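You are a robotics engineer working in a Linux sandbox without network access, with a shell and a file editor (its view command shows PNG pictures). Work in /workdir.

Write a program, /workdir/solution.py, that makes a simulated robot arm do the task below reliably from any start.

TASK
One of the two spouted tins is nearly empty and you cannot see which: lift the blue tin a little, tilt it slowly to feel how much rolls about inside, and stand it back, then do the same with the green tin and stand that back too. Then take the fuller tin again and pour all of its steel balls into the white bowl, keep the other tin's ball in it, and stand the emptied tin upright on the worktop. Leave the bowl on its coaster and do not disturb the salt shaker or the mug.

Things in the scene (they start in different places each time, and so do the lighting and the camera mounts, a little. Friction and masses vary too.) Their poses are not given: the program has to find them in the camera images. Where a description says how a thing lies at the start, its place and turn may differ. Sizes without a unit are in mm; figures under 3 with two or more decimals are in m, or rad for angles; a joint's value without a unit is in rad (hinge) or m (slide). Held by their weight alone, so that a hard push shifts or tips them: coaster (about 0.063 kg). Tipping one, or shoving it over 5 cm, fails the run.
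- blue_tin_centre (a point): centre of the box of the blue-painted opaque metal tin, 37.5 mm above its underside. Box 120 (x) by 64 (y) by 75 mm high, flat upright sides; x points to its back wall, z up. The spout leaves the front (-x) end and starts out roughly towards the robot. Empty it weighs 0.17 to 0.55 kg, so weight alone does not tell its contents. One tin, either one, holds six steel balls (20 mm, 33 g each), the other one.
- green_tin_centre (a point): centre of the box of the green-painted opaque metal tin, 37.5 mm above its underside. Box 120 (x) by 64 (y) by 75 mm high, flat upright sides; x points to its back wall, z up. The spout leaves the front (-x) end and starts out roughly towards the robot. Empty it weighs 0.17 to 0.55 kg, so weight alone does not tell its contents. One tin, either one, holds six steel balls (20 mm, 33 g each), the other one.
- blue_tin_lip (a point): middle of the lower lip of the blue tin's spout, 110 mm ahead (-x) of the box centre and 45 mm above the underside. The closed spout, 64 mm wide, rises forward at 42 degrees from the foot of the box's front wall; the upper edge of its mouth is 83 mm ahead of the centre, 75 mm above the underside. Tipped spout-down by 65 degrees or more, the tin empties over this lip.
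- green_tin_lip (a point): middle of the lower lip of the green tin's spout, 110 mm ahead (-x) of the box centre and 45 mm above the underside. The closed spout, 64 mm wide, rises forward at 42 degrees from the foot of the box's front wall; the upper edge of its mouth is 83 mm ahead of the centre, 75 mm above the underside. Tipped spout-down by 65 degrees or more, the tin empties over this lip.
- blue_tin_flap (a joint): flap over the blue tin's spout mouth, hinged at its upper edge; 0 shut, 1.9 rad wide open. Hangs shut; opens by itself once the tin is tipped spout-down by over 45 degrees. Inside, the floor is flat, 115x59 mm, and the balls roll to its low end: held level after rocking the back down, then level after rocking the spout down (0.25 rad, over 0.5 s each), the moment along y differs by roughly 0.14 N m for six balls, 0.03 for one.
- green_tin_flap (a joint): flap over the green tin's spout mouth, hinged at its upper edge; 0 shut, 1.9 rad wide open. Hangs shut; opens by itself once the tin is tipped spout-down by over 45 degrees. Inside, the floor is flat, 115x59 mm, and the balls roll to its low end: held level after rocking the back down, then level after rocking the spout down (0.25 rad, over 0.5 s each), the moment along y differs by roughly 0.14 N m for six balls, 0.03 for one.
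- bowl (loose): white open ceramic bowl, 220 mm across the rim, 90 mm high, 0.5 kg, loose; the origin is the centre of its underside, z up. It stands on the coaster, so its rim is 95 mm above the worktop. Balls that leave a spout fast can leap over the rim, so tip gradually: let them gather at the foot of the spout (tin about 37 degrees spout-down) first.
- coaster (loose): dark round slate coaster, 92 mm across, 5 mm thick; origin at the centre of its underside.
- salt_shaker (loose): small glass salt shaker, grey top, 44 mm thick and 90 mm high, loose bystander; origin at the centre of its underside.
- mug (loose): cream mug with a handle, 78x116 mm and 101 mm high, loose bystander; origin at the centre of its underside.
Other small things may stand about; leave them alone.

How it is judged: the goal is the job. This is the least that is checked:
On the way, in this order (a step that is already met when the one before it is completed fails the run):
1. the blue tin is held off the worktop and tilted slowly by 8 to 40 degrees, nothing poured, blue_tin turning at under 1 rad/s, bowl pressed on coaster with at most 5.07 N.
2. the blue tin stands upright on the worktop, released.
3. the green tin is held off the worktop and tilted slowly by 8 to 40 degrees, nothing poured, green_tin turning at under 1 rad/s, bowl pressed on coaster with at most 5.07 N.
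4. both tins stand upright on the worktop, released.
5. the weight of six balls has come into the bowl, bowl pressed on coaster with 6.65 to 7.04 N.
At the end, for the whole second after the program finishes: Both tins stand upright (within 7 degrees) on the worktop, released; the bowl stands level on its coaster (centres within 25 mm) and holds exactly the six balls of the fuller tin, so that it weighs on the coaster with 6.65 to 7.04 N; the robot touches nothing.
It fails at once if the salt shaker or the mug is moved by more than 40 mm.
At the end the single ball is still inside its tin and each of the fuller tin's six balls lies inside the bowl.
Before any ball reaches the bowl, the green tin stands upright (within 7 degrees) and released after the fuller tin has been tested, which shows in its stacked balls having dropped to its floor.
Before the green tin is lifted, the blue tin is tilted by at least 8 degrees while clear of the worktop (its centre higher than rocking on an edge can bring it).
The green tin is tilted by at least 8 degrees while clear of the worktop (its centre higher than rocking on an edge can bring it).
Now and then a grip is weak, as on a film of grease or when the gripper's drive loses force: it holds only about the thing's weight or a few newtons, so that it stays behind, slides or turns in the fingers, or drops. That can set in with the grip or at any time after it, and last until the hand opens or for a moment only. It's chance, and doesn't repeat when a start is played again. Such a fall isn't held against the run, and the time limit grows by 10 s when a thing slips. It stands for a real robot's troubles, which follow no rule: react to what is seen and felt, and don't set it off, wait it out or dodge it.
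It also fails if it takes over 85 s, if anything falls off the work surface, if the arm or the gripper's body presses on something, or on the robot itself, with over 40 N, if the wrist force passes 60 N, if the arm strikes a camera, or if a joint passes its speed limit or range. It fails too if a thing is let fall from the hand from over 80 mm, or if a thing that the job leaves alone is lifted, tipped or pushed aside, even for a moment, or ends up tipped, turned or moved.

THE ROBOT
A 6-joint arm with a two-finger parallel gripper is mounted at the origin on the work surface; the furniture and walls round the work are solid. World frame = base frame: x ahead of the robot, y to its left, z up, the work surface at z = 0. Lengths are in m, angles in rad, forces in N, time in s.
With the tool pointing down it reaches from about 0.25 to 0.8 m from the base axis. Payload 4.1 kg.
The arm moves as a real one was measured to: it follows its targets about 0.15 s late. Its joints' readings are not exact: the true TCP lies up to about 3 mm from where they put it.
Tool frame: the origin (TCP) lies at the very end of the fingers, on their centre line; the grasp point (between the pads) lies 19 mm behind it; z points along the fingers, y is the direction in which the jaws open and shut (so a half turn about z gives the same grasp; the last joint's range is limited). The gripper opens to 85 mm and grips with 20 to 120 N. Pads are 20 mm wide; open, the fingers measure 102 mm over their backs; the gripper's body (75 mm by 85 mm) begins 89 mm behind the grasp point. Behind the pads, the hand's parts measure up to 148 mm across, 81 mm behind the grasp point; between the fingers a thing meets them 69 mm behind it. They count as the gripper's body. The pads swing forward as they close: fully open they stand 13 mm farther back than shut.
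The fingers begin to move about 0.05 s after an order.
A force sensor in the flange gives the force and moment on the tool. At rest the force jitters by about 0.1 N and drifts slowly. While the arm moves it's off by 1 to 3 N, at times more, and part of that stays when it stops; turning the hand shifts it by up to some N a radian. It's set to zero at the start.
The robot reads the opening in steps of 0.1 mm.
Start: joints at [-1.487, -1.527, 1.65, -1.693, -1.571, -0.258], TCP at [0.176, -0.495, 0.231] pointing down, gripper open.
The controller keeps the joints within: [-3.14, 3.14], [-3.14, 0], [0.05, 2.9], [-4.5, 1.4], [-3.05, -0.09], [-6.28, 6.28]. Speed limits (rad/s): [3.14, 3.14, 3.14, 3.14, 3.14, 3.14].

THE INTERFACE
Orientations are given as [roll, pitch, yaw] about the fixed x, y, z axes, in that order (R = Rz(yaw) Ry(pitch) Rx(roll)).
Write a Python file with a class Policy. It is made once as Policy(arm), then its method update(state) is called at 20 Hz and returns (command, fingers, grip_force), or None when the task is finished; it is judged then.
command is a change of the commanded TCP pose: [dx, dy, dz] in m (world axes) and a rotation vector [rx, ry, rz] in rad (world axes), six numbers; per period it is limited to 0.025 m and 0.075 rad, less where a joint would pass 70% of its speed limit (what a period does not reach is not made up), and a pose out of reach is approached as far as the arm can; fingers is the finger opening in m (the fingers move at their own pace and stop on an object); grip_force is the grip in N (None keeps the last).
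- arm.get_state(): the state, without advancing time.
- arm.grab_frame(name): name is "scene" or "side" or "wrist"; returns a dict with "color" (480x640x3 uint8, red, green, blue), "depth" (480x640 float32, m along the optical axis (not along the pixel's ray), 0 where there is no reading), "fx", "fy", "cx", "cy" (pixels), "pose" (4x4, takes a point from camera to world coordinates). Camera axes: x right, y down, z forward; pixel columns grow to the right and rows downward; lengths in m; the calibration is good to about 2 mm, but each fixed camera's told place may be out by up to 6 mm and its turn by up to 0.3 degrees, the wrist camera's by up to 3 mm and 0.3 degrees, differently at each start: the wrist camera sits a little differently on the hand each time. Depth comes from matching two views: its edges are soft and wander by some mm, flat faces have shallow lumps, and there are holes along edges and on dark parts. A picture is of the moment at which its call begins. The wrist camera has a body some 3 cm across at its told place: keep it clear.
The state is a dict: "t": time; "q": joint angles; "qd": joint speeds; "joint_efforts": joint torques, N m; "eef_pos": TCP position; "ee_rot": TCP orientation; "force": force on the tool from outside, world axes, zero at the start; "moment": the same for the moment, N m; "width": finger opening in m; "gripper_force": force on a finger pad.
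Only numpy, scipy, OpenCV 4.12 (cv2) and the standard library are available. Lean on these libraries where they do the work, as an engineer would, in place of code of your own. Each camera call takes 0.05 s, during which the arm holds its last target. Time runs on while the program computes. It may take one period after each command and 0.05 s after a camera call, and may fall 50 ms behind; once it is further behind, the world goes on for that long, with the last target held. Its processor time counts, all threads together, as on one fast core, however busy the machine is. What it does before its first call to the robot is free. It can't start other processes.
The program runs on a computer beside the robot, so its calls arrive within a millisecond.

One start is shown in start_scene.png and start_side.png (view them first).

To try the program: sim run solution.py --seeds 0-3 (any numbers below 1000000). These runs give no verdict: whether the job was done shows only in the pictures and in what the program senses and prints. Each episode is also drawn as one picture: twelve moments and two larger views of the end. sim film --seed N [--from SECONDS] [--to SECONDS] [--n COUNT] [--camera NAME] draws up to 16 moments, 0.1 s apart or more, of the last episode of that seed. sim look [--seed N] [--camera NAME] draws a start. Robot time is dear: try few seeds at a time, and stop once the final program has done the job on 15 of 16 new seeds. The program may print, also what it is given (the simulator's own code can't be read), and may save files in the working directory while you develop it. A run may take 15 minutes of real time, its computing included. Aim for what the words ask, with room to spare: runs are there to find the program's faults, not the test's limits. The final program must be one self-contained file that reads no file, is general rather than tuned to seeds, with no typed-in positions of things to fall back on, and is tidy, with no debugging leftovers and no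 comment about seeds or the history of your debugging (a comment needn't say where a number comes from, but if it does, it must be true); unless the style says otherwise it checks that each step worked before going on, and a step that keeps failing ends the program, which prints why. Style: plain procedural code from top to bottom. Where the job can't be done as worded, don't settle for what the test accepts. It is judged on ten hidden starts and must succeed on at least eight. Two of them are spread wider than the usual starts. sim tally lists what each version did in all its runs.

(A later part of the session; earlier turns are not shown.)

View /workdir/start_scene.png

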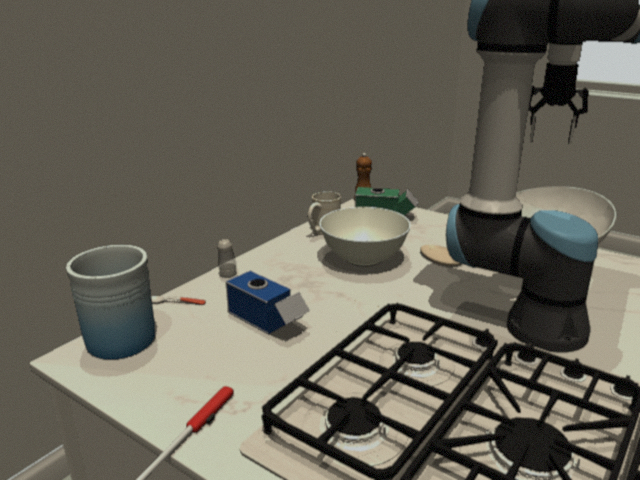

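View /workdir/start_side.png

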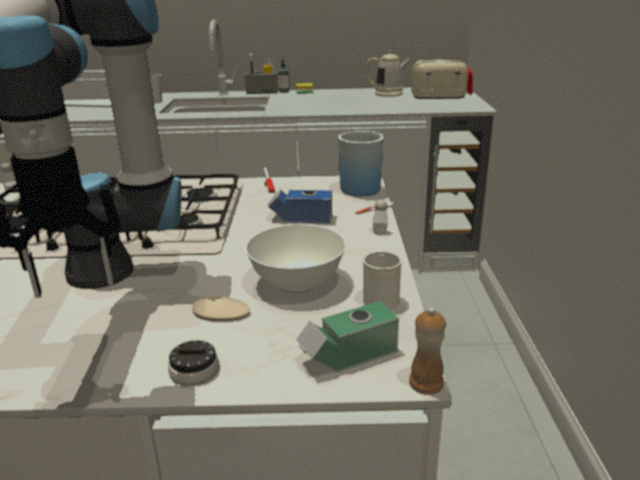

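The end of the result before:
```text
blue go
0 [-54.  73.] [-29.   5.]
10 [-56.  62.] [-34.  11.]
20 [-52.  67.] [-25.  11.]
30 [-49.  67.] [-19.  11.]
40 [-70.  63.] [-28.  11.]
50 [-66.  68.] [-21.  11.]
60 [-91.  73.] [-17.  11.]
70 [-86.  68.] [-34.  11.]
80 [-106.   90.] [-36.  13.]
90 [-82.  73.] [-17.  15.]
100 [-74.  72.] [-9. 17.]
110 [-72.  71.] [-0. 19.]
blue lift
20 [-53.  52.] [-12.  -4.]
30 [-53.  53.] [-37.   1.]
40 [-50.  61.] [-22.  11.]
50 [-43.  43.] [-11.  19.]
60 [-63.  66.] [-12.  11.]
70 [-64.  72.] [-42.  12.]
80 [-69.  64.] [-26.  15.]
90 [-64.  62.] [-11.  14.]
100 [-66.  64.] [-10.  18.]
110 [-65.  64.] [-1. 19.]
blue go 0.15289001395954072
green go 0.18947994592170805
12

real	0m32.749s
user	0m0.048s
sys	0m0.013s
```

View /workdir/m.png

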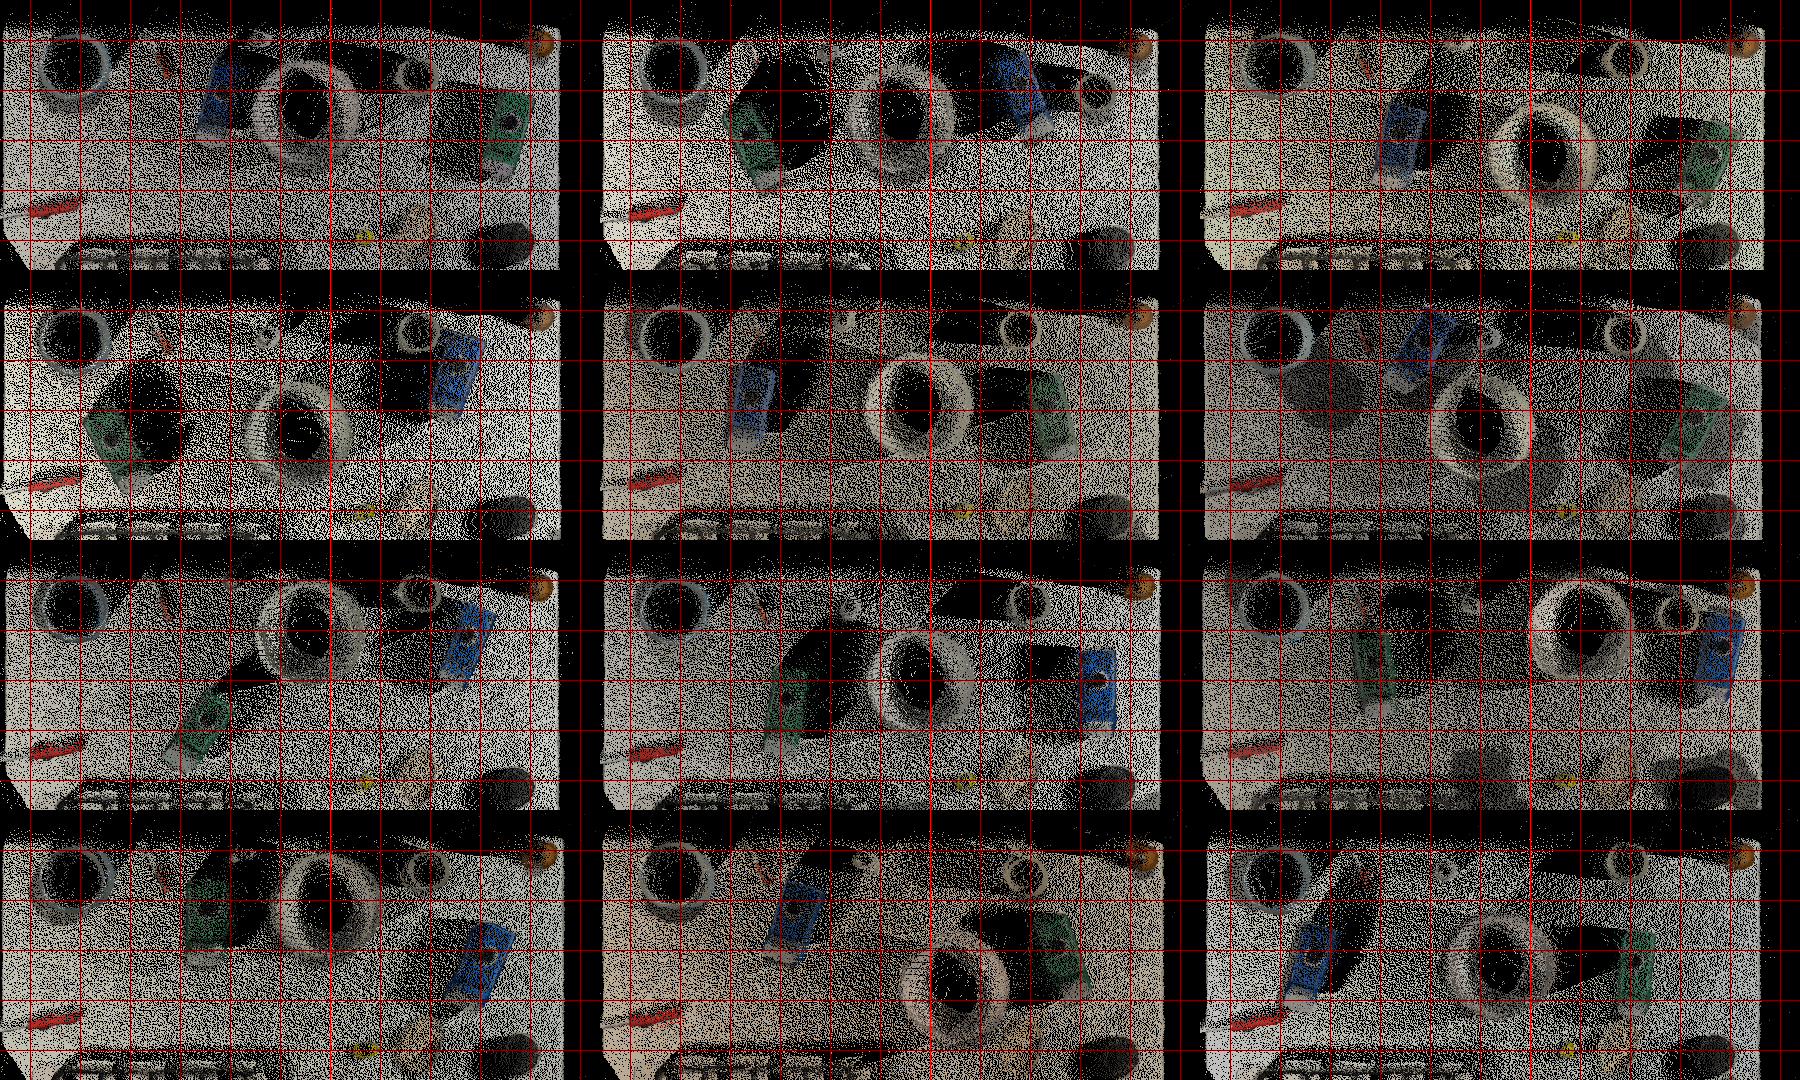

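```bash
cd /workdir; cat > solution.py <<'E'
"""Feel which of two tins holds more balls and pour that one into the bowl.

The job is written as generators: every `yield` is one control period. Poses are 4x4 matrices.
A tin's frame has its origin at the centre of the box, x to the back wall and z up.
A positive tilt lowers the spout.
"""
from itertools import product
from types import SimpleNamespace

import cv2
import numpy as np
from scipy import ndimage
from scipy.optimize import least_squares
from scipy.spatial.transform import Rotation

PERIOD = 0.05
ATTEMPTS = 4
GRIP_FORCE = 100.0
MAX_WRIST_FORCE = 35.0

TIN_HALF = np.array([0.060, 0.032, 0.0375])
TIN_LIP = np.array([-0.110, 0.0, 0.0075])
TIN_CORNERS = np.array([(x, y, z) for y in (-0.032, 0.032) for x, z in
                        [(0.06, 0.0375), (0.06, -0.0375), (-0.06, -0.0375), (-0.11, 0.0075), (-0.083, 0.0375)]])
TIN_HUES = {"blue": (103, 122), "green": (55, 88)}
BOWL_RADIUS = 0.107
BOWL_RIM = 0.095

LOOK_HEIGHT = 0.21      # TCP height for looking, and for travelling with an empty hand
CARRY_HEIGHT = 0.125    # a carried tin's lowest point: above the bowl and the mug
ROCK_LIFT = 0.052
ROCK_TILT = 0.28
ROOM = 0.010            # gap wanted between the hand or tin and anything else

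FULL_SHIFT = 0.065      # N m of rolling moment: between one ball (0.03) and six (0.14)
EMPTY_SHIFT = 0.014     # between no ball and one

POUR_YAW = np.radians(-40)              # from the bowl's bearing; keeps the wrist clear of the arm
POUR_TILTS = np.radians([25, 37, 46, 56, 74])
POUR_LIP_HEIGHTS = [0.143, 0.108, 0.090, 0.076, 0.070]


class Failure(Exception):
    """The job cannot go on."""


class Upset(Exception):
    """The tin moved in the fingers, or the hand met something."""


# ---------------------------------------------------------------- geometry

def make_pose(position=(0, 0, 0), yaw=0.0, tilt=0.0, roll=0.0):
    pose = np.eye(4)
    pose[:3, :3] = Rotation.from_euler("ZYX", [yaw, -tilt, roll]).as_matrix()
    pose[:3, 3] = position
    return pose


def yaw_of(pose):
    """Heading of a tin, taken from its y axis so that it holds at any tilt."""
    return np.arctan2(-pose[0, 1], pose[1, 1])


def tilt_of(pose):
    return np.arctan2(pose[2, 0], pose[2, 2])


def raised(pose, height):
    return make_pose((0, 0, height)) @ pose


def standing(pose):
    """The tin's pose if it stood upright on the worktop at the same spot."""
    return make_pose((*pose[:2, 3], TIN_HALF[2]), yaw_of(pose))


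def is_standing(pose):
    return pose[2, 2] > np.cos(np.radians(5)) and abs(pose[2, 3] - TIN_HALF[2]) < 0.008


def lowest_point(tin_pose):
    return (TIN_CORNERS @ tin_pose[2, :3]).min() + tin_pose[2, 3]


def to_frame(pose, points):
    return (points - pose[:3, 3]) @ pose[:3, :3]


def pose_change(start, goal):
    """Translation and rotation vector, in world axes, from one pose to another."""
    return np.r_[goal[:3, 3] - start[:3, 3], Rotation.from_matrix(goal[:3, :3] @ start[:3, :3].T).as_rotvec()]


def changed(pose, change):
    result = pose.copy()
    result[:3, :3] = Rotation.from_rotvec(change[3:]).as_matrix() @ pose[:3, :3]
    result[:3, 3] += change[:3]
    return result


def box_distance(points, centre, half):
    """Signed distance to a box aligned with the axes."""
    excess = np.abs(points - centre) - half
    return np.linalg.norm(np.maximum(excess, 0), axis=1) + np.minimum(excess.max(axis=1), 0)


SPOUT_FRAME = make_pose((-0.060, 0, -0.0375), tilt=np.radians(-42))
HAND_DOWN = make_pose(roll=np.pi)


def tin_distance(pose, points):
    local = to_frame(pose, points)
    spout = box_distance(to_frame(SPOUT_FRAME, local), (-0.0336, 0, 0.0202), (0.0336, 0.032, 0.0202))
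    return np.minimum(box_distance(local, 0, TIN_HALF), spout)


def hand_distance(pose, opening, points):
    local = to_frame(pose, points)
    fingers = box_distance(local, (0, 0, -0.025), (0.012, opening / 2 + 0.009, 0.025))
    knuckles = box_distance(local, (0, 0, -0.085), (0.020, opening / 2 + 0.032, 0.035))
    body = box_distance(local, (0, 0, -0.200), (0.040, 0.045, 0.092))
    camera = box_distance(local, (0.070, 0, -0.195), (0.035, 0.025, 0.025))
    return np.minimum.reduce([fingers, knuckles, body, camera])


# ---------------------------------------------------------------- seeing

def paint_mask(frame, colour):
    low, high = TIN_HUES[colour]
    hsv = cv2.cvtColor(cv2.blur(frame["color"], (3, 3)), cv2.COLOR_RGB2HSV)
    return cv2.inRange(hsv, (low, 75, 20), (high, 255, 255)) > 0


def world_points(frame, mask=True):
    rows, cols = np.nonzero((frame["depth"] > 0) & mask)
    rays = np.c_[(cols - frame["cx"]) / frame["fx"], (rows - frame["cy"]) / frame["fy"], np.ones(len(rows))]
    return (rays * frame["depth"][rows, cols, None]) @ frame["pose"][:3, :3].T + frame["pose"][:3, 3]


def solid_mask(frame):
    """Leaves out the smeared depth on the far side of edges."""
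    depth = np.where(frame["depth"] > 0, frame["depth"], 9).astype(np.float32)
    return depth - cv2.erode(depth, np.ones((7, 7), np.uint8)) < 0.008


def within_reach(points, low, high):
    radius = np.hypot(points[:, 0], points[:, 1])
    return points[(points[:, 2] > low) & (points[:, 2] < high) & (radius > 0.28) & (radius < 0.9)]


def thinned(points, count):
    return points[::max(1, len(points) // count)]


def best_spot(points, kernel, cell):
    """Where a kernel best matches the points' footprint on the worktop."""
    edges = np.arange(-1, 1 + cell / 2, cell)
    footprint = np.minimum(np.histogram2d(points[:, 0], points[:, 1], (edges, edges))[0], 3)
    score = cv2.filter2D(footprint, -1, kernel.astype(float))
    return edges[list(np.unravel_index(score.argmax(), score.shape))] + cell / 2


def fit_tin(points, guess):
    """Refines a tin's pose on points of its paint; also returns the share of points that fit."""
    points = thinned(points, 500)

    def residuals(change):
        pose = changed(guess, change)
        back_gap = TIN_HALF[0] - np.percentile(to_frame(pose, points)[:, 0], 99.5)
        return np.r_[tin_distance(pose, points), np.full(10, back_gap), 0.005 * change]

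    change = least_squares(residuals, np.zeros(6), loss="soft_l1", f_scale=0.002,
                           x_scale=[0.05] * 3 + [1] * 3, ftol=1e-3, max_nfev=25).x
    pose = changed(guess, change)
    return pose, np.mean(np.abs(tin_distance(pose, points)) < 0.004)


def outline_tin(points, yaw):
    """A level pose from the outline of the painted points, heading nearest to `yaw` or, if None, outwards."""
    if len(points) < 100:
        return None
    spot = best_spot(points, cv2.getStructuringElement(cv2.MORPH_ELLIPSE, (11, 11)), 0.01)
    points = points[np.linalg.norm(points[:, :2] - spot, axis=1) < 0.11]
    top = np.percentile(points[:, 2], 90)
    upper = points[points[:, 2] > top - 0.03, :2]
    axis = np.linalg.eigh(np.cov(upper.T))[1][:, 1]
    if axis @ (spot if yaw is None else (np.cos(yaw), np.sin(yaw))) < 0:
        axis = -axis
    centre = np.median(upper, axis=0) + 0.012 * axis
    return make_pose((*centre, top - TIN_HALF[2]), np.arctan2(axis[1], axis[0]))


def survey_tin(frames, colour, yaw=None):
    """Rough pose of a tin from the fixed cameras."""
    points = np.vstack([world_points(frame, paint_mask(frame, colour)) for frame in frames])
    pose = outline_tin(within_reach(points, 0.01, 0.2), yaw)
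    if pose is None:
        raise Failure(f"the {colour} tin is nowhere to be seen")
    return pose


def find_bowl(frames):
    """Centre of the bowl's rim, seen from above."""
    points = np.vstack([world_points(frame) for frame in frames])
    points = within_reach(points, BOWL_RIM - 0.010, BOWL_RIM + 0.012)
    radius = np.hypot(*np.mgrid[-24:25, -24:25]) * 0.005
    centre = best_spot(points, (np.abs(radius - BOWL_RADIUS) < 0.006) - 0.3 * (radius < 0.085), 0.005)
    rim = points[np.abs(np.linalg.norm(points[:, :2] - centre, axis=1) - BOWL_RADIUS) < 0.012, :2]
    bearings = np.arctan2(*(rim - centre).T)
    if np.count_nonzero(np.histogram(bearings, 24, (-np.pi, np.pi))[0]) < 10:
        raise Failure("the bowl's rim is not to be seen")
    return least_squares(lambda c: np.linalg.norm(rim - c, axis=1) - BOWL_RADIUS, centre,
                         loss="soft_l1", f_scale=0.003).x


def fixed_frames(robot):
    return [robot.arm.grab_frame(name) for name in ("scene", "side")]


def hand_pose(robot):
    roll, pitch, yaw = robot.state["ee_rot"]
    return make_pose(robot.state["eef_pos"], yaw, -pitch, roll)


def memorise_grip(robot, tin, guess):
    """Measures the tin's pose in the hand and keeps the picture to notice slips by."""
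    frame = robot.arm.grab_frame("wrist")
    mask = paint_mask(frame, tin.colour) & (frame["depth"] > 0) & (frame["depth"] < 0.25)
    mask &= solid_mask(frame)
    if mask.sum() < 1500:
        return None
    robot.watched = (ndimage.binary_erosion(mask), frame["depth"])
    points = to_frame(hand_pose(robot), world_points(frame, mask))
    starts = [guess @ make_pose(tilt=tilt) for tilt in (0, -0.6, 0.6)]
    best = (None, 0.6)
    for start in starts:
        best = max(best, fit_tin(points, start), key=lambda fit: fit[1])
        if best[1] > 0.9:
            break
    return best[0]


def has_slipped(robot):
    mask, before = robot.watched
    now = robot.arm.grab_frame("wrist")["depth"][mask]
    return np.mean((now > 0) & (np.abs(now - before[mask]) > 0.003)) > 0.10


def fingers_hold_tin(robot):
    return abs(robot.state["width"] - 2 * TIN_HALF[1]) < 0.007


# ---------------------------------------------------------------- moving

def step(robot, pose):
    """Commands one period's motion towards a TCP pose."""
    change = pose_change(robot.target, pose)
    change /= max(1, np.linalg.norm(change[:3]) / 0.024, np.linalg.norm(change[3:]) / 0.07)
    robot.target = changed(robot.target, change)
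    robot.ticks += 1
    yield change, robot.opening, GRIP_FORCE


def careful_step(robot, pose):
    """A step that halts the arm on a bump or, while a tin is watched, on a slip."""
    yield from step(robot, pose)
    trouble = None
    if np.linalg.norm(robot.state["force"]) > MAX_WRIST_FORCE:
        trouble = "the hand met something"
    elif robot.watched and (not fingers_hold_tin(robot) or robot.ticks % 2 == 0 and has_slipped(robot)):
        trouble = "the tin slipped"
    if trouble:
        robot.watched = None
        here = hand_pose(robot)
        for _ in range(4):
            yield from step(robot, here)
        raise Upset(trouble)


def step_count(robot, duration):
    """While a tin is watched, every second step also spends a period on a picture."""
    return max(1, round(duration / (PERIOD * (1.5 if robot.watched else 1))))


def follow(robot, pose_at, duration):
    """Runs smoothly through the TCP poses pose_at(0) to pose_at(1)."""
    count = step_count(robot, duration)
    speed = np.sin(np.pi * (np.arange(count) + 0.5) / count) ** 0.7
    for share in np.cumsum(speed) / speed.sum():
        yield from careful_step(robot, pose_at(share))


def move(robot, goal, speed=0.3, turn_rate=0.8):
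    start = robot.target
    change = pose_change(start, goal)
    duration = 0.4 + max(np.linalg.norm(change[:3]) / speed, np.linalg.norm(change[3:]) / turn_rate)
    yield from follow(robot, lambda share: changed(start, share * change), duration)
    yield from careful_step(robot, goal)


def hold(robot, duration):
    """Keeps still and returns the moments felt."""
    moments = []
    for _ in range(step_count(robot, duration)):
        yield from careful_step(robot, robot.target)
        moments.append(robot.state["moment"])
    return np.array(moments)


def rise(robot):
    """Takes the empty hand straight up to the travelling height."""
    goal = raised(robot.target, max(0, LOOK_HEIGHT - robot.target[2, 3]))
    for share in np.linspace(0.01, 0.06, 4):
        yield from step(robot, changed(robot.target, share * pose_change(robot.target, goal)))
    yield from move(robot, goal)


def look_down(robot, spot, yaw):
    """Goes over a spot with the empty hand and returns a wrist picture."""
    goal = make_pose((*spot, LOOK_HEIGHT), yaw) @ HAND_DOWN
    for _ in range(ATTEMPTS):
        yield from move(robot, goal, 0.33, 1.0)
        yield from hold(robot, 0.3)
        error = np.abs(pose_change(hand_pose(robot), goal))
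        if error[:3].max() < 0.004 and error[3:].max() < 0.01:
            return robot.arm.grab_frame("wrist")
        yield from hold(robot, 0.3)
        robot.target = hand_pose(robot)
    raise Failure("the arm cannot get above the thing it is to look at")


# ---------------------------------------------------------------- handling a tin

def inspect_tin(robot, tin):
    """Updates the tin's pose and its neighbours from above, searching afresh if it is not where it was."""
    for attempt in range(ATTEMPTS):
        frame = yield from look_down(robot, tin.pose[:2, 3], yaw_of(tin.pose))
        solid = solid_mask(frame)
        paint = within_reach(world_points(frame, solid & paint_mask(frame, tin.colour)), 0.01, 0.2)
        paint = paint[np.linalg.norm(paint[:, :2] - tin.pose[:2, 3], axis=1) < 0.16]
        guess = outline_tin(paint, yaw_of(tin.pose)) if len(paint) > 1000 else None
        if guess is None:
            tin.pose = survey_tin(fixed_frames(robot), tin.colour, yaw_of(tin.pose))
            continue
        pose, share = fit_tin(paint[tin_distance(guess, paint) < 0.03], guess)
        off_centre = np.linalg.norm(pose[:2, 3] - tin.pose[:2, 3])
        tin.pose = standing(pose) if is_standing(pose) else pose
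        if share > 0.8 and off_centre < 0.035:
            around = within_reach(thinned(world_points(frame, solid), 60000), 0.015, LOOK_HEIGHT - 0.01)
            around = around[np.linalg.norm(around[:, :2] - pose[:2, 3], axis=1) < 0.2]
            tin.around = thinned(around[tin_distance(pose, around) > 0.008], 2500)
            return
    raise Failure(f"the {tin.colour} tin does not lie in a way that can be made out")


def first_with_room(options, distances):
    """The first option that keeps ROOM from the neighbours, or else the roomiest."""
    gaps = []
    for option in options:
        gaps.append(np.sort(np.r_[distances(*option), np.ones(3)])[2])
        if gaps[-1] >= ROOM:
            return option
    return options[int(np.argmax(gaps))]


def pick(robot, tin):
    """Grips the tin across its sides. Gripping ahead of the centre makes a loose tin swing spout-up."""
    yield from inspect_tin(robot, tin)
    if tin.pose[2, 2] < 0.6:
        raise Failure(f"the {tin.colour} tin has fallen over")
    if is_standing(tin.pose):
        tin.home = tin.pose
    options = [(tin.pose @ make_pose((along, 0, height - TIN_HALF[2])) @ HAND_DOWN, opening)
               for along, height, opening in product((-0.012, -0.025, 0.0, -0.038, 0.015),
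                                                     (0.030, 0.040, 0.050), (0.084, 0.079))]
    grasp, robot.opening = first_with_room(options, lambda pose, width: hand_distance(pose, width, tin.around))
    tin.opening = robot.opening
    yield from move(robot, grasp @ make_pose((0, 0, -0.065)))
    yield from move(robot, grasp, 0.12)
    yield from hold(robot, 0.2)
    robot.opening = 0.0
    yield from hold(robot, 0.45)
    tin.in_hand = np.linalg.inv(grasp) @ tin.pose
    tin.seen_in_hand = memorise_grip(robot, tin, tin.in_hand) if fingers_hold_tin(robot) else None
    if tin.seen_in_hand is None:
        raise Upset("the fingers did not close on the tin")


def hand_for(tin, tin_pose):
    return tin_pose @ np.linalg.inv(tin.in_hand)


def carry_home(robot, tin):
    """Brings a tin that has shifted in the fingers over its place, high enough however it hangs."""
    upright_hand = make_pose(yaw=yaw_of(tin.home)) @ HAND_DOWN
    hang = max(-lowest_point(upright_hand @ tin.in_hand), 0.05)
    goal = make_pose((*tin.home[:2, 3], CARRY_HEIGHT + hang)) @ upright_hand
    yield from move(robot, raised(robot.target, max(0, CARRY_HEIGHT - lowest_point(robot.target @ tin.in_hand))))
    yield from move(robot, goal)
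    yield from hold(robot, 0.2)


def touch_down(robot, tin):
    """Lowers the tin onto its place, as level as the hand can hold it, until the worktop takes its weight."""
    hand_tilt = tilt_of(hand_for(tin, tin.home) @ HAND_DOWN)
    pose = tin.home @ make_pose(tilt=np.clip(hand_tilt, -0.3, 0.7) - hand_tilt)
    pose = raised(pose, 0.004 - lowest_point(pose))
    above = max(0, lowest_point(robot.target @ tin.in_hand) - 0.004)
    if np.linalg.norm(pose_change(robot.target, hand_for(tin, pose))[[0, 1, 3, 4, 5]]) > 0.008:
        yield from move(robot, hand_for(tin, raised(pose, above)))
    yield from move(robot, hand_for(tin, pose), 0.12)
    hanging = robot.state["force"][2]
    for _ in range(30):
        yield from careful_step(robot, raised(robot.target, -0.0004))
        if robot.state["force"][2] > hanging + 4:
            break


def put_down(robot, tin):
    """Stands the tin on its place, following any slips, and lets go."""
    for _ in range(2 * ATTEMPTS):
        if not fingers_hold_tin(robot) or tin.seen_in_hand is None:
            break
        try:
            if not robot.watched:
                seen = memorise_grip(robot, tin, tin.seen_in_hand)
                if seen is None:
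                    break
                tin.in_hand = seen @ np.linalg.inv(tin.seen_in_hand) @ tin.in_hand
                tin.seen_in_hand = seen
            tin.pose = robot.target @ tin.in_hand
            if lowest_point(tin.pose) < 0.003:
                break
            if np.linalg.norm(tin.pose[:2, 3] - tin.home[:2, 3]) > 0.06:
                robot.watched = None
                yield from carry_home(robot, tin)
                continue
            yield from touch_down(robot, tin)
            tin.pose = tin.home
            break
        except Upset as upset:
            print(f"{robot.state['t']:.1f} s: {upset} on the way down")
    robot.watched = None
    tin.seen_in_hand = None
    robot.opening = tin.opening
    for _ in range(9):
        yield from step(robot, robot.target)
    yield from rise(robot)


def handle(robot, tin, action):
    """Picks the tin up, does the action and stands the tin back, until all of that has worked."""
    result = None
    for _ in range(ATTEMPTS):
        try:
            yield from pick(robot, tin)
            if result is None:
                result = yield from action(robot, tin)
        except Upset as upset:
            print(f"{robot.state['t']:.1f} s: {upset}")
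        yield from put_down(robot, tin)
        if result is not None:
            yield from inspect_tin(robot, tin)
            if is_standing(tin.pose):
                return result
    raise Failure(f"handling the {tin.colour} tin went wrong {ATTEMPTS} times")


def rocking_spot(tin):
    """A pose a little above the tin's place with room to rock."""
    def distances(spot):
        poses = [spot @ make_pose(tilt=tilt) for tilt in (-ROCK_TILT, 0, ROCK_TILT)]
        return np.minimum.reduce([np.minimum(tin_distance(pose, tin.around),
                                             hand_distance(hand_for(tin, pose), 2 * TIN_HALF[1], tin.around))
                                  for pose in poses])

    shifts = sorted(product((0, -0.015, -0.03, 0.015), (0, -0.012, 0.012)), key=np.linalg.norm)
    return first_with_room([(tin.home @ make_pose((*shift, ROCK_LIFT)),) for shift in shifts], distances)[0]


def feel(robot, tin):
    """Rocks the held tin both ways; returns the moment by which its contents shift."""
    spot = rocking_spot(tin)
    yield from move(robot, hand_for(tin, raised(tin.home, ROCK_LIFT)), 0.15)
    if not np.allclose(spot, raised(tin.home, ROCK_LIFT)):
        yield from move(robot, hand_for(tin, spot), 0.15)
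    level_moments = []
    for tilt in (-ROCK_TILT, ROCK_TILT):
        yield from follow(robot, lambda share: hand_for(tin, spot @ make_pose(tilt=tilt * share)), 0.9)
        yield from hold(robot, 0.5)
        yield from follow(robot, lambda share: hand_for(tin, spot @ make_pose(tilt=tilt * (1 - share))), 0.9)
        yield from hold(robot, 0.3)
        moments = yield from hold(robot, 0.45)
        level_moments.append(np.median(moments @ spot[:3, 1]))
    shift = level_moments[0] - level_moments[1]
    print(f"{robot.state['t']:.1f} s: the {tin.colour} tin's contents shift by {shift:.3f} N m")
    return shift


def pour(robot, tin):
    """Tips the held tin out over the bowl and brings it back; returns the shift of what is left in it."""
    yaw = np.arctan2(robot.bowl[1], robot.bowl[0]) + POUR_YAW
    lip = robot.bowl + 0.012 * np.array([np.cos(yaw), np.sin(yaw)])

    def hand_at(tilt):
        lip_pose = make_pose((*lip, np.interp(tilt, POUR_TILTS, POUR_LIP_HEIGHTS)), yaw, tilt)
        return hand_for(tin, lip_pose @ make_pose(-TIN_LIP))

    def tip(start, end, duration):
        yield from follow(robot, lambda share: hand_at(start + share * (end - start)), duration)

    arrive, gather, _, flow, empty = POUR_TILTS
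    now = robot.target @ tin.in_hand
    yield from move(robot, raised(robot.target, CARRY_HEIGHT - lowest_point(now)), 0.2)
    yield from move(robot, hand_at(arrive), 0.22, 0.6)
    yield from tip(arrive, gather, 0.7)
    yield from hold(robot, 0.2)
    yield from tip(gather, flow, 1.8)
    yield from tip(flow, empty, 0.9)
    yield from hold(robot, 0.7)
    yield from tip(empty, arrive, 1.8)
    yield from move(robot, hand_for(tin, raised(tin.home, CARRY_HEIGHT)), 0.22, 0.6)
    return (yield from feel(robot, tin))


# ---------------------------------------------------------------- the job

def look_at_bowl(robot):
    frame = yield from look_down(robot, robot.bowl - (0.05, 0), 0.0)
    robot.bowl = find_bowl([frame])


def job(robot):
    robot.target = hand_pose(robot)
    frames = fixed_frames(robot)
    robot.bowl = find_bowl(frames)
    tins = []
    for colour in ("blue", "green"):
        pose = standing(survey_tin(frames, colour))
        tins.append(SimpleNamespace(colour=colour, pose=pose, home=pose, around=None,
                                    opening=robot.opening, in_hand=None, seen_in_hand=None))
    blue, green = tins

    for _ in range(2):
        blue_shift = yield from handle(robot, blue, feel)
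        yield from look_at_bowl(robot)
        green_shift = yield from handle(robot, green, feel)
        if max(blue_shift, green_shift) > FULL_SHIFT:
            break
    else:
        raise Failure("neither tin feels like six balls")
    fuller = blue if blue_shift > green_shift else green

    for _ in range(2):
        left = yield from handle(robot, fuller, pour)
        yield from look_at_bowl(robot)
        if left < EMPTY_SHIFT:
            print(f"{robot.state['t']:.1f} s: the {fuller.colour} tin is emptied and stands upright")
            return
    raise Failure(f"something still rolls in the {fuller.colour} tin")


class Policy:
    def __init__(self, arm):
        self.robot = SimpleNamespace(arm=arm, state=None, target=None, opening=0.084,
                                     ticks=0, watched=None, bowl=None)
        self.job = job(self.robot)

    def update(self, state):
        self.robot.state = state
        try:
            return next(self.job, None)
        except (Failure, Upset) as reason:
            print(f"{state['t']:.1f} s: giving up: {reason}")
            return None
E
cat > wrap.py <<'E'

import pickle, os, time
_P=Policy
class _Arm:
    def __init__(s,a,o): s.a=a;s.o=o;s.fr=[]
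    def grab_frame(s,n):
        import sys
        f=s.a.grab_frame(n);who=sys._getframe(1).f_code.co_name
        s.fr.append((s.o.robot.state['t'],who,n,f,s.o.robot.state));return f
class Policy(_P):
    def __init__(s,arm):
        s.a=_Arm(arm,s);s.log=[];_P.__init__(s,s.a)
    def update(s,st):
        r=_P.update(s,st)
        g=s.job;names=[]
        while g is not None and hasattr(g,'gi_code'): names.append(g.gi_code.co_name);g=g.gi_yieldfrom
        s.log.append(('/'.join(n for n in names[1:] if n not in('step','careful_step','follow','handle')),st,s.robot.target))
        if r is None or (st['t']>83 and not hasattr(s,'dumped')):
            s.dumped=1
            k=f'{s.robot.bowl[0]*1000:.0f}_{s.robot.bowl[1]*1000:.0f}_{os.getpid()}';print('log',k)
            fr=[x for i,x in enumerate(s.a.fr) if x[1]!='has_slipped' or i%5==0 or (i+1<len(s.a.fr) and s.a.fr[i+1][1]!='has_slipped')]
            pickle.dump((s.log,fr),open(f'/workdir/d/run_{k}.pkl','wb'))
        return r
E
cat > t0.py <<'E'
from solution import *
import pickle,glob,time
np.set_printoptions(precision=3,suppress=True)
for p in sorted(glob.glob('d/cap*')):
    fr,st=pickle.load(open(p,'rb'));fs=[fr['scene'],fr['side']];t=time.time()
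    print(find_bowl(fs),[(T[:3,3],round(np.degrees(yaw_of(T)))) for T in (survey_tin(fs,c) for c in TIN_HUES)],round(time.time()-t,2))
log,fr=pickle.load(open('d/exp.pkl','rb'))
for tag,n,f,st in fr:
    if n!='wrist':continue
    c=tag.split()[0];t=time.time();P=within_reach(world_points(f,solid_mask(f)&paint_mask(f,c)),.01,.2);g=outline_tin(P,None);T,sh=fit_tin(P[tin_distance(g,P)<.03],g)
    print(tag,len(P),g[:3,3],T[:3,3],Rotation.from_matrix(T[:3,:3]).as_euler('xyz',degrees=True),sh,round(time.time()-t,2))
E
OMP_NUM_THREADS=1 python3 t0.py
```

```text
[0.618 0.076] [(array([ 0.531, -0.212,  0.034]), 28), (array([0.458, 0.443, 0.034]), 2)] 0.17
[0.509 0.023] [(array([0.525, 0.362, 0.041]), -18), (array([ 0.554, -0.235,  0.041]), 11)] 0.14
[0.466 0.098] [(array([0.63 , 0.195, 0.041]), -43), (array([ 0.47 , -0.328,  0.041]), -28)] 0.12
[0.598 0.034] [(array([ 0.585, -0.289,  0.036]), -19), (array([0.408, 0.247, 0.039]), -38)] 0.14
[0.495 0.018] [(array([ 0.489, -0.352,  0.039]), -2), (array([0.45 , 0.289, 0.041]), -13)] 0.14
Traceback (most recent call last):
  File "/workdir/t0.py", line 6, in <module>
    print(find_bowl(fs),[(T[:3,3],round(np.degrees(yaw_of(T)))) for T in (survey_tin(fs,c) for c in TIN_HUES)],round(time.time()-t,2))
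          ~~~~~~~~~^^^^
  File "/workdir/solution.py", line 212, in find_bowl
    raise Failure("the bowl's rim is not to be seen")
solution.Failure: the bowl's rim is not to be seen
```

```bash
cd /workdir; cat > t1.py <<'E'
from solution import *
import pickle,glob
np.set_printoptions(precision=3,suppress=True)
ims=[]
for p in sorted(glob.glob('d/cap*')):
    fr,st=pickle.load(open(p,'rb'));im=np.zeros((250,600,3),'u1')
    for k,n in enumerate(('scene','side')):
        P=within_reach(world_points(fr[n]),.085,.107);r=((.8-P[:,0])/.002).astype(int);c=((.6-P[:,1])/.002).astype(int);m=(r>=0)&(r<250)&(c>=0)&(c<600);im[r[m],c[m],k+1]=255
    ims.append(im)
cv2.imwrite('m.png',np.vstack([np.hstack(ims[i:i+3]) for i in range(0,18,3)]))
E
python3 t1.py
```

View /workdir/m.png

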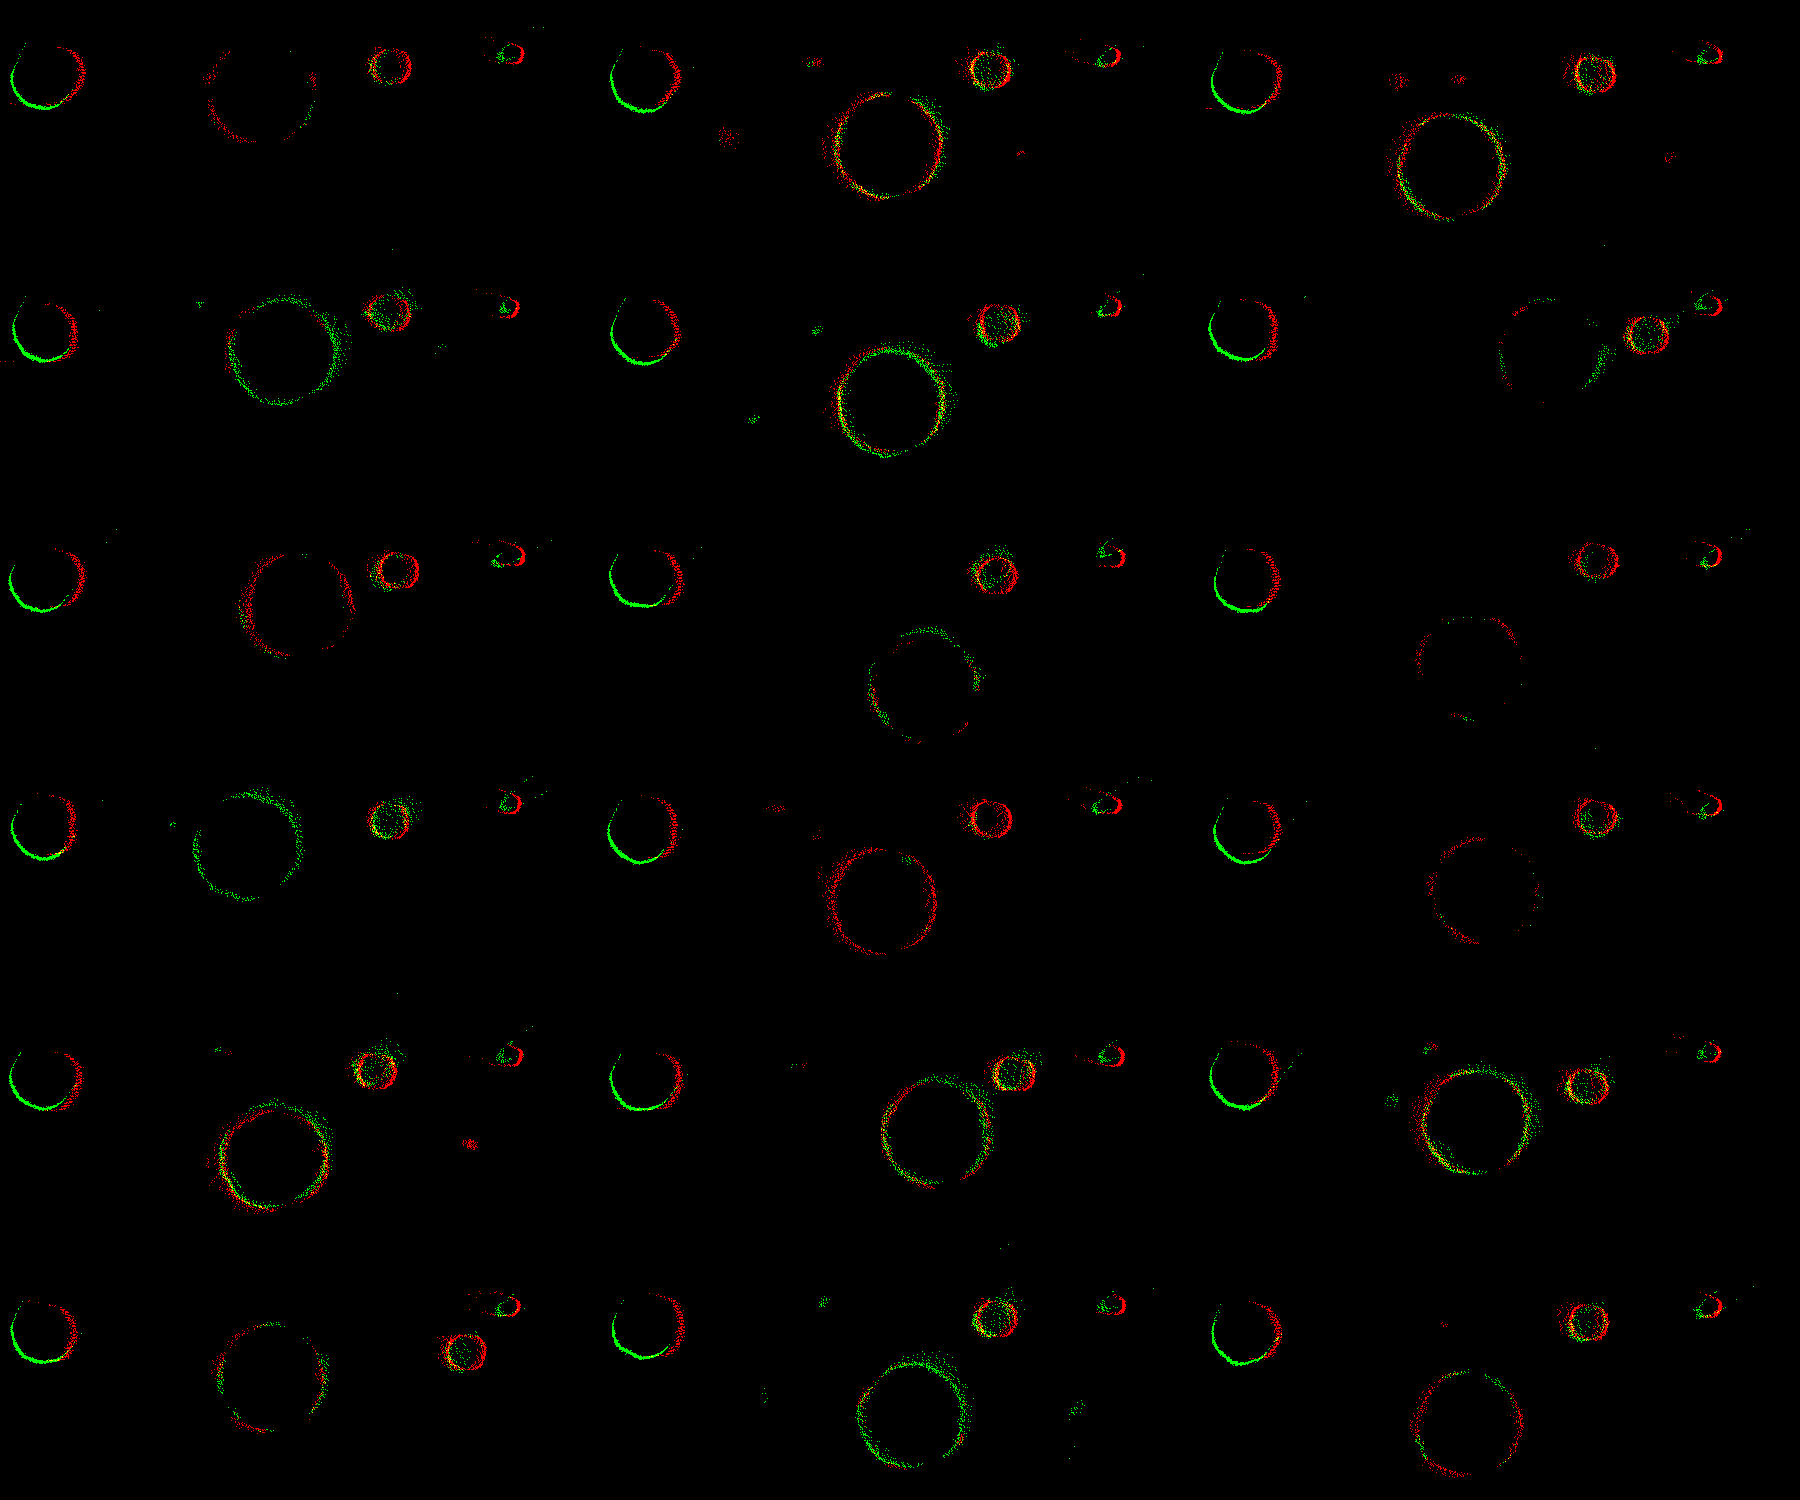

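```bash
cd /workdir; python3 - <<'E'
s=open('solution.py').read()
s=s.replace('''    points = np.vstack([world_points(frame) for frame in frames])
    points = within_reach(points, BOWL_RIM - 0.010, BOWL_RIM + 0.012)
''','''    points = np.vstack([world_points(frame, ~paint_mask(frame, "blue") & ~paint_mask(frame, "green"))
                        for frame in frames])
    points = within_reach(points, BOWL_RIM - 0.025, BOWL_RIM + 0.005)
''').replace("BOWL_RADIUS = 0.107\n","BOWL_RADIUS = 0.103     # of the wall just under the rim\n").replace("< 0.006) - 0.3 * (radius < 0.085)","< 0.008) - 0.5 * (radius < 0.08)")
open('solution.py','w').write(s)
E
OMP_NUM_THREADS=1 python3 t0.py
```

```text
[0.614 0.077] [(array([ 0.531, -0.212,  0.034]), 28), (array([0.458, 0.443, 0.034]), 2)] 0.16
[0.508 0.023] [(array([0.525, 0.362, 0.041]), -18), (array([ 0.554, -0.235,  0.041]), 11)] 0.1
[0.465 0.098] [(array([0.63 , 0.195, 0.041]), -43), (array([ 0.47 , -0.328,  0.041]), -28)] 0.1
[0.594 0.037] [(array([ 0.585, -0.289,  0.036]), -19), (array([0.408, 0.247, 0.039]), -38)] 0.11
[0.495 0.019] [(array([ 0.489, -0.352,  0.039]), -2), (array([0.45 , 0.289, 0.041]), -13)] 0.11
[ 0.596 -0.103] [(array([ 0.558, -0.403,  0.033]), -12), (array([0.537, 0.292, 0.035]), 17)] 0.1
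[0.587 0.005] [(array([ 0.487, -0.329,  0.038]), -28), (array([0.566, 0.252, 0.034]), 1)] 0.1
[ 0.423 -0.049] [(array([0.57 , 0.264, 0.036]), -20), (array([ 0.496, -0.275,  0.035]), 21)] 0.1
[0.467 0.057] [(array([0.479, 0.434, 0.033]), -21), (array([ 0.466, -0.228,  0.034]), -7)] 0.11
[0.606 0.108] [(array([ 0.557, -0.382,  0.033]), 25), (array([0.496, 0.323, 0.036]), 10)] 0.1
[0.493 0.036] [(array([0.633, 0.172, 0.039]), -40), (array([ 0.535, -0.396,  0.039]), -27)] 0.11
[0.518 0.028] [(array([0.443, 0.384, 0.035]), -15), (array([ 0.517, -0.167,  0.034]), 24)] 0.11
[0.484 0.052] [(array([ 0.5  , -0.353,  0.041]), 11), (array([0.456, 0.316, 0.038]), 4)] 0.12
[ 0.532 -0.074] [(array([0.546, 0.291, 0.039]), -19), (array([ 0.521, -0.332,  0.037]), -15)] 0.1
[0.555 0.047] [(array([0.588, 0.229, 0.042]), -19), (array([ 0.523, -0.377,  0.039]), -15)] 0.1
[0.544 0.057] [(array([ 0.603, -0.183,  0.036]), 23), (array([0.497, 0.375, 0.037]), 24)] 0.1
[ 0.467 -0.026] [(array([0.498, 0.263, 0.043]), -9), (array([ 0.456, -0.366,  0.041]), -28)] 0.1
[0.451 0.063] [(array([ 0.58 , -0.269,  0.037]), -20), (array([0.43 , 0.44 , 0.037]), 33)] 0.1
blue go 8162 [ 0.568 -0.372  0.041] [ 0.561 -0.374  0.04 ] [-0.164  0.239 23.273] 1.0 0.04
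blue go 15061 [ 0.572 -0.371  0.041] [ 0.561 -0.373  0.04 ] [-0.09   0.24  22.649] 1.0 0.04
blue down 25984 [ 0.593 -0.363  0.041] [ 0.562 -0.373  0.04 ] [ 0.045  0.311 24.337] 0.9980314960629921 0.07
blue grip 25155 [ 0.594 -0.362  0.04 ] [ 0.562 -0.373  0.04 ] [-0.081  0.128 21.425] 1.0 0.07
blue lift 25106 [ 0.594 -0.362  0.074] [ 0.561 -0.37   0.073] [ 0.171  0.206 18.22 ] 1.0 0.06
blue hold6 25126 [ 0.594 -0.362  0.074] [ 0.561 -0.372  0.073] [ 0.184  0.229 21.596] 1.0 0.06
green go 7393 [0.511 0.313 0.041] [0.507 0.313 0.04 ] [-0.211 -0.015 11.33 ] 1.0 0.04
green go 14532 [0.519 0.313 0.041] [0.507 0.311 0.04 ] [ 0.109 -0.014 10.907] 1.0 0.04
green down 25453 [0.541 0.317 0.04 ] [0.507 0.312 0.04 ] [-0.01  -0.013 12.528] 1.0 0.06
green grip 24798 [0.542 0.318 0.04 ] [0.507 0.314 0.04 ] [-0.054 -0.038  9.83 ] 1.0 0.07
green lift 24806 [0.541 0.318 0.074] [0.507 0.315 0.073] [-0.017  0.009  7.75 ] 1.0 0.06
green hold6 24803 [0.541 0.318 0.074] [0.506 0.314 0.073] [-0.084 -0.07  10.034] 1.0 0.06
```

```bash
cd /workdir; python3 - <<'E'
s=open('solution.py').read()
a=s.index('def fit_tin');b=s.index('def outline_tin')
s=s[:a]+'''def fit_tin(points, guess, free=np.ones(6)):
    """Refines the free parts of a tin's pose on points of its paint; also returns the share of points that fit."""
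    points = thinned(points, 600)

    def residuals(change):
        pose = changed(guess, free * change)
        local = to_frame(pose, points)
        back_gap = TIN_HALF[0] - np.percentile(local[:, 0], 99.5)
        sideways = np.maximum(np.abs(local[:, 1]) - 0.027, 0)
        return np.r_[tin_distance(pose, points), sideways, np.full(10, back_gap), 0.005 * change]

    change = least_squares(residuals, np.zeros(6), loss="soft_l1", f_scale=0.002,
                           x_scale=[0.05] * 3 + [1] * 3, ftol=1e-4, max_nfev=25).x
    pose = changed(guess, free * change)
    return pose, np.mean(np.abs(tin_distance(pose, points)) < 0.004)


'''+s[b:]
s=s.replace("fit_tin(points, start), key","fit_tin(points, start, BETWEEN_PADS), key").replace("HAND_DOWN = make_pose(roll=np.pi)\n","HAND_DOWN = make_pose(roll=np.pi)\nBETWEEN_PADS = np.array([1, 1, 1, 0, 1, 0])     # a held tin can only turn about the jaws' axis\n")
open('solution.py','w').write(s)
E
OMP_NUM_THREADS=1 python3 t0.py | tail -12; rm -f d/run_*; cat solution.py wrap.py > dev.py; time sim run dev.py --seeds 3,9
```

```text
blue go 8162 [ 0.568 -0.372  0.041] [ 0.561 -0.374  0.04 ] [-0.047  0.258 23.332] 1.0 0.03
blue go 15061 [ 0.572 -0.371  0.041] [ 0.562 -0.374  0.04 ] [-0.269  0.22  22.321] 1.0 0.03
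blue down 25984 [ 0.593 -0.363  0.041] [ 0.562 -0.374  0.04 ] [-0.113  0.237 23.647] 1.0 0.07
blue grip 25155 [ 0.594 -0.362  0.04 ] [ 0.562 -0.373  0.04 ] [-0.085  0.184 22.159] 1.0 0.06
blue lift 25106 [ 0.594 -0.362  0.074] [ 0.561 -0.372  0.073] [ 0.055  0.155 21.976] 1.0 0.06
blue hold6 25126 [ 0.594 -0.362  0.074] [ 0.561 -0.372  0.073] [ 0.061  0.278 23.13 ] 1.0 0.07
green go 7393 [0.511 0.313 0.041] [0.507 0.312 0.04 ] [-0.297 -0.02  10.587] 1.0 0.03
green go 14532 [0.519 0.313 0.041] [0.507 0.311 0.04 ] [-0.151 -0.06  10.091] 1.0 0.03
green down 25453 [0.541 0.317 0.04 ] [0.507 0.312 0.04 ] [-0.061 -0.052 11.126] 1.0 0.07
green grip 24798 [0.542 0.318 0.04 ] [0.507 0.313 0.04 ] [-0.228 -0.067 10.787] 1.0 0.07
green lift 24806 [0.541 0.318 0.074] [0.506 0.313 0.073] [-0.113 -0.051 10.578] 1.0 0.07
green hold6 24803 [0.541 0.318 0.074] [0.506 0.312 0.073] [-0.079 -0.044 10.872] 1.0 0.08
seed 3: stopped at 66.85 s: the program stopped with an error, or used up its computing time (66.85 s)
  peaks (forces smoothed over 0.04 s; joint_speed as a share of its limit): {'wrist_N': 14.31, 'joint_speed': 0.29}
  printed:
    Traceback (most recent call last):
      File "/workdir/dev.py", line 602, in update
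        pickle.dump((s.log,fr),open(f'/workdir/d/run_{k}.pkl','wb'))
        ~~~~~~~~~~~^^^^^^^^^^^^^^^^^^^^^^^^^^^^^^^^^^^^^^^^^^^^^^^^^
    OSError: [Errno 27] File too large
    12.1 s: the blue tin's contents shift by 0.059 N m
    29.2 s: the green tin's contents shift by 0.031 N m
    45.6 s: the blue tin's contents shift by 0.057 N m
    62.8 s: the green tin's contents shift by 0.021 N m
    66.8 s: giving up: neither tin feels like six balls
    log 600_109_1391
seed 9: stopped at 61.20 s: the program stopped with an error, or used up its computing time (61.2 s)
  peaks (forces smoothed over 0.04 s; joint_speed as a share of its limit): {'wrist_N': 14.24, 'joint_speed': 0.46}
  printed:
    Traceback (most recent call last):
      File "/workdir/dev.py", line 602, in update
        pickle.dump((s.log,fr),open(f'/workdir/d/run_{k}.pkl','wb'))
        ~~~~~~~~~~~^^^^^^^^^^^^^^^^^^^^^^^^^^^^^^^^^^^^^^^^^^^^^^^^^
    OSError: [Errno 27] File too large
    12.1 s: the blue tin's contents shift by 0.044 N m
    28.9 s: the green tin's contents shift by 0.199 N m
    55.5 s: the green tin's contents shift by 0.004 N m
    61.1 s: the green tin is emptied and stands upright
    log 549_53_1392
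seed 3 drawn, picture: /workdir/pics/film_21_3.png
seed 9 drawn, picture: /workdir/pics/film_21_9.png
2 run

real	7m39.923s
user	0m0.037s
sys	0m0.012s
```

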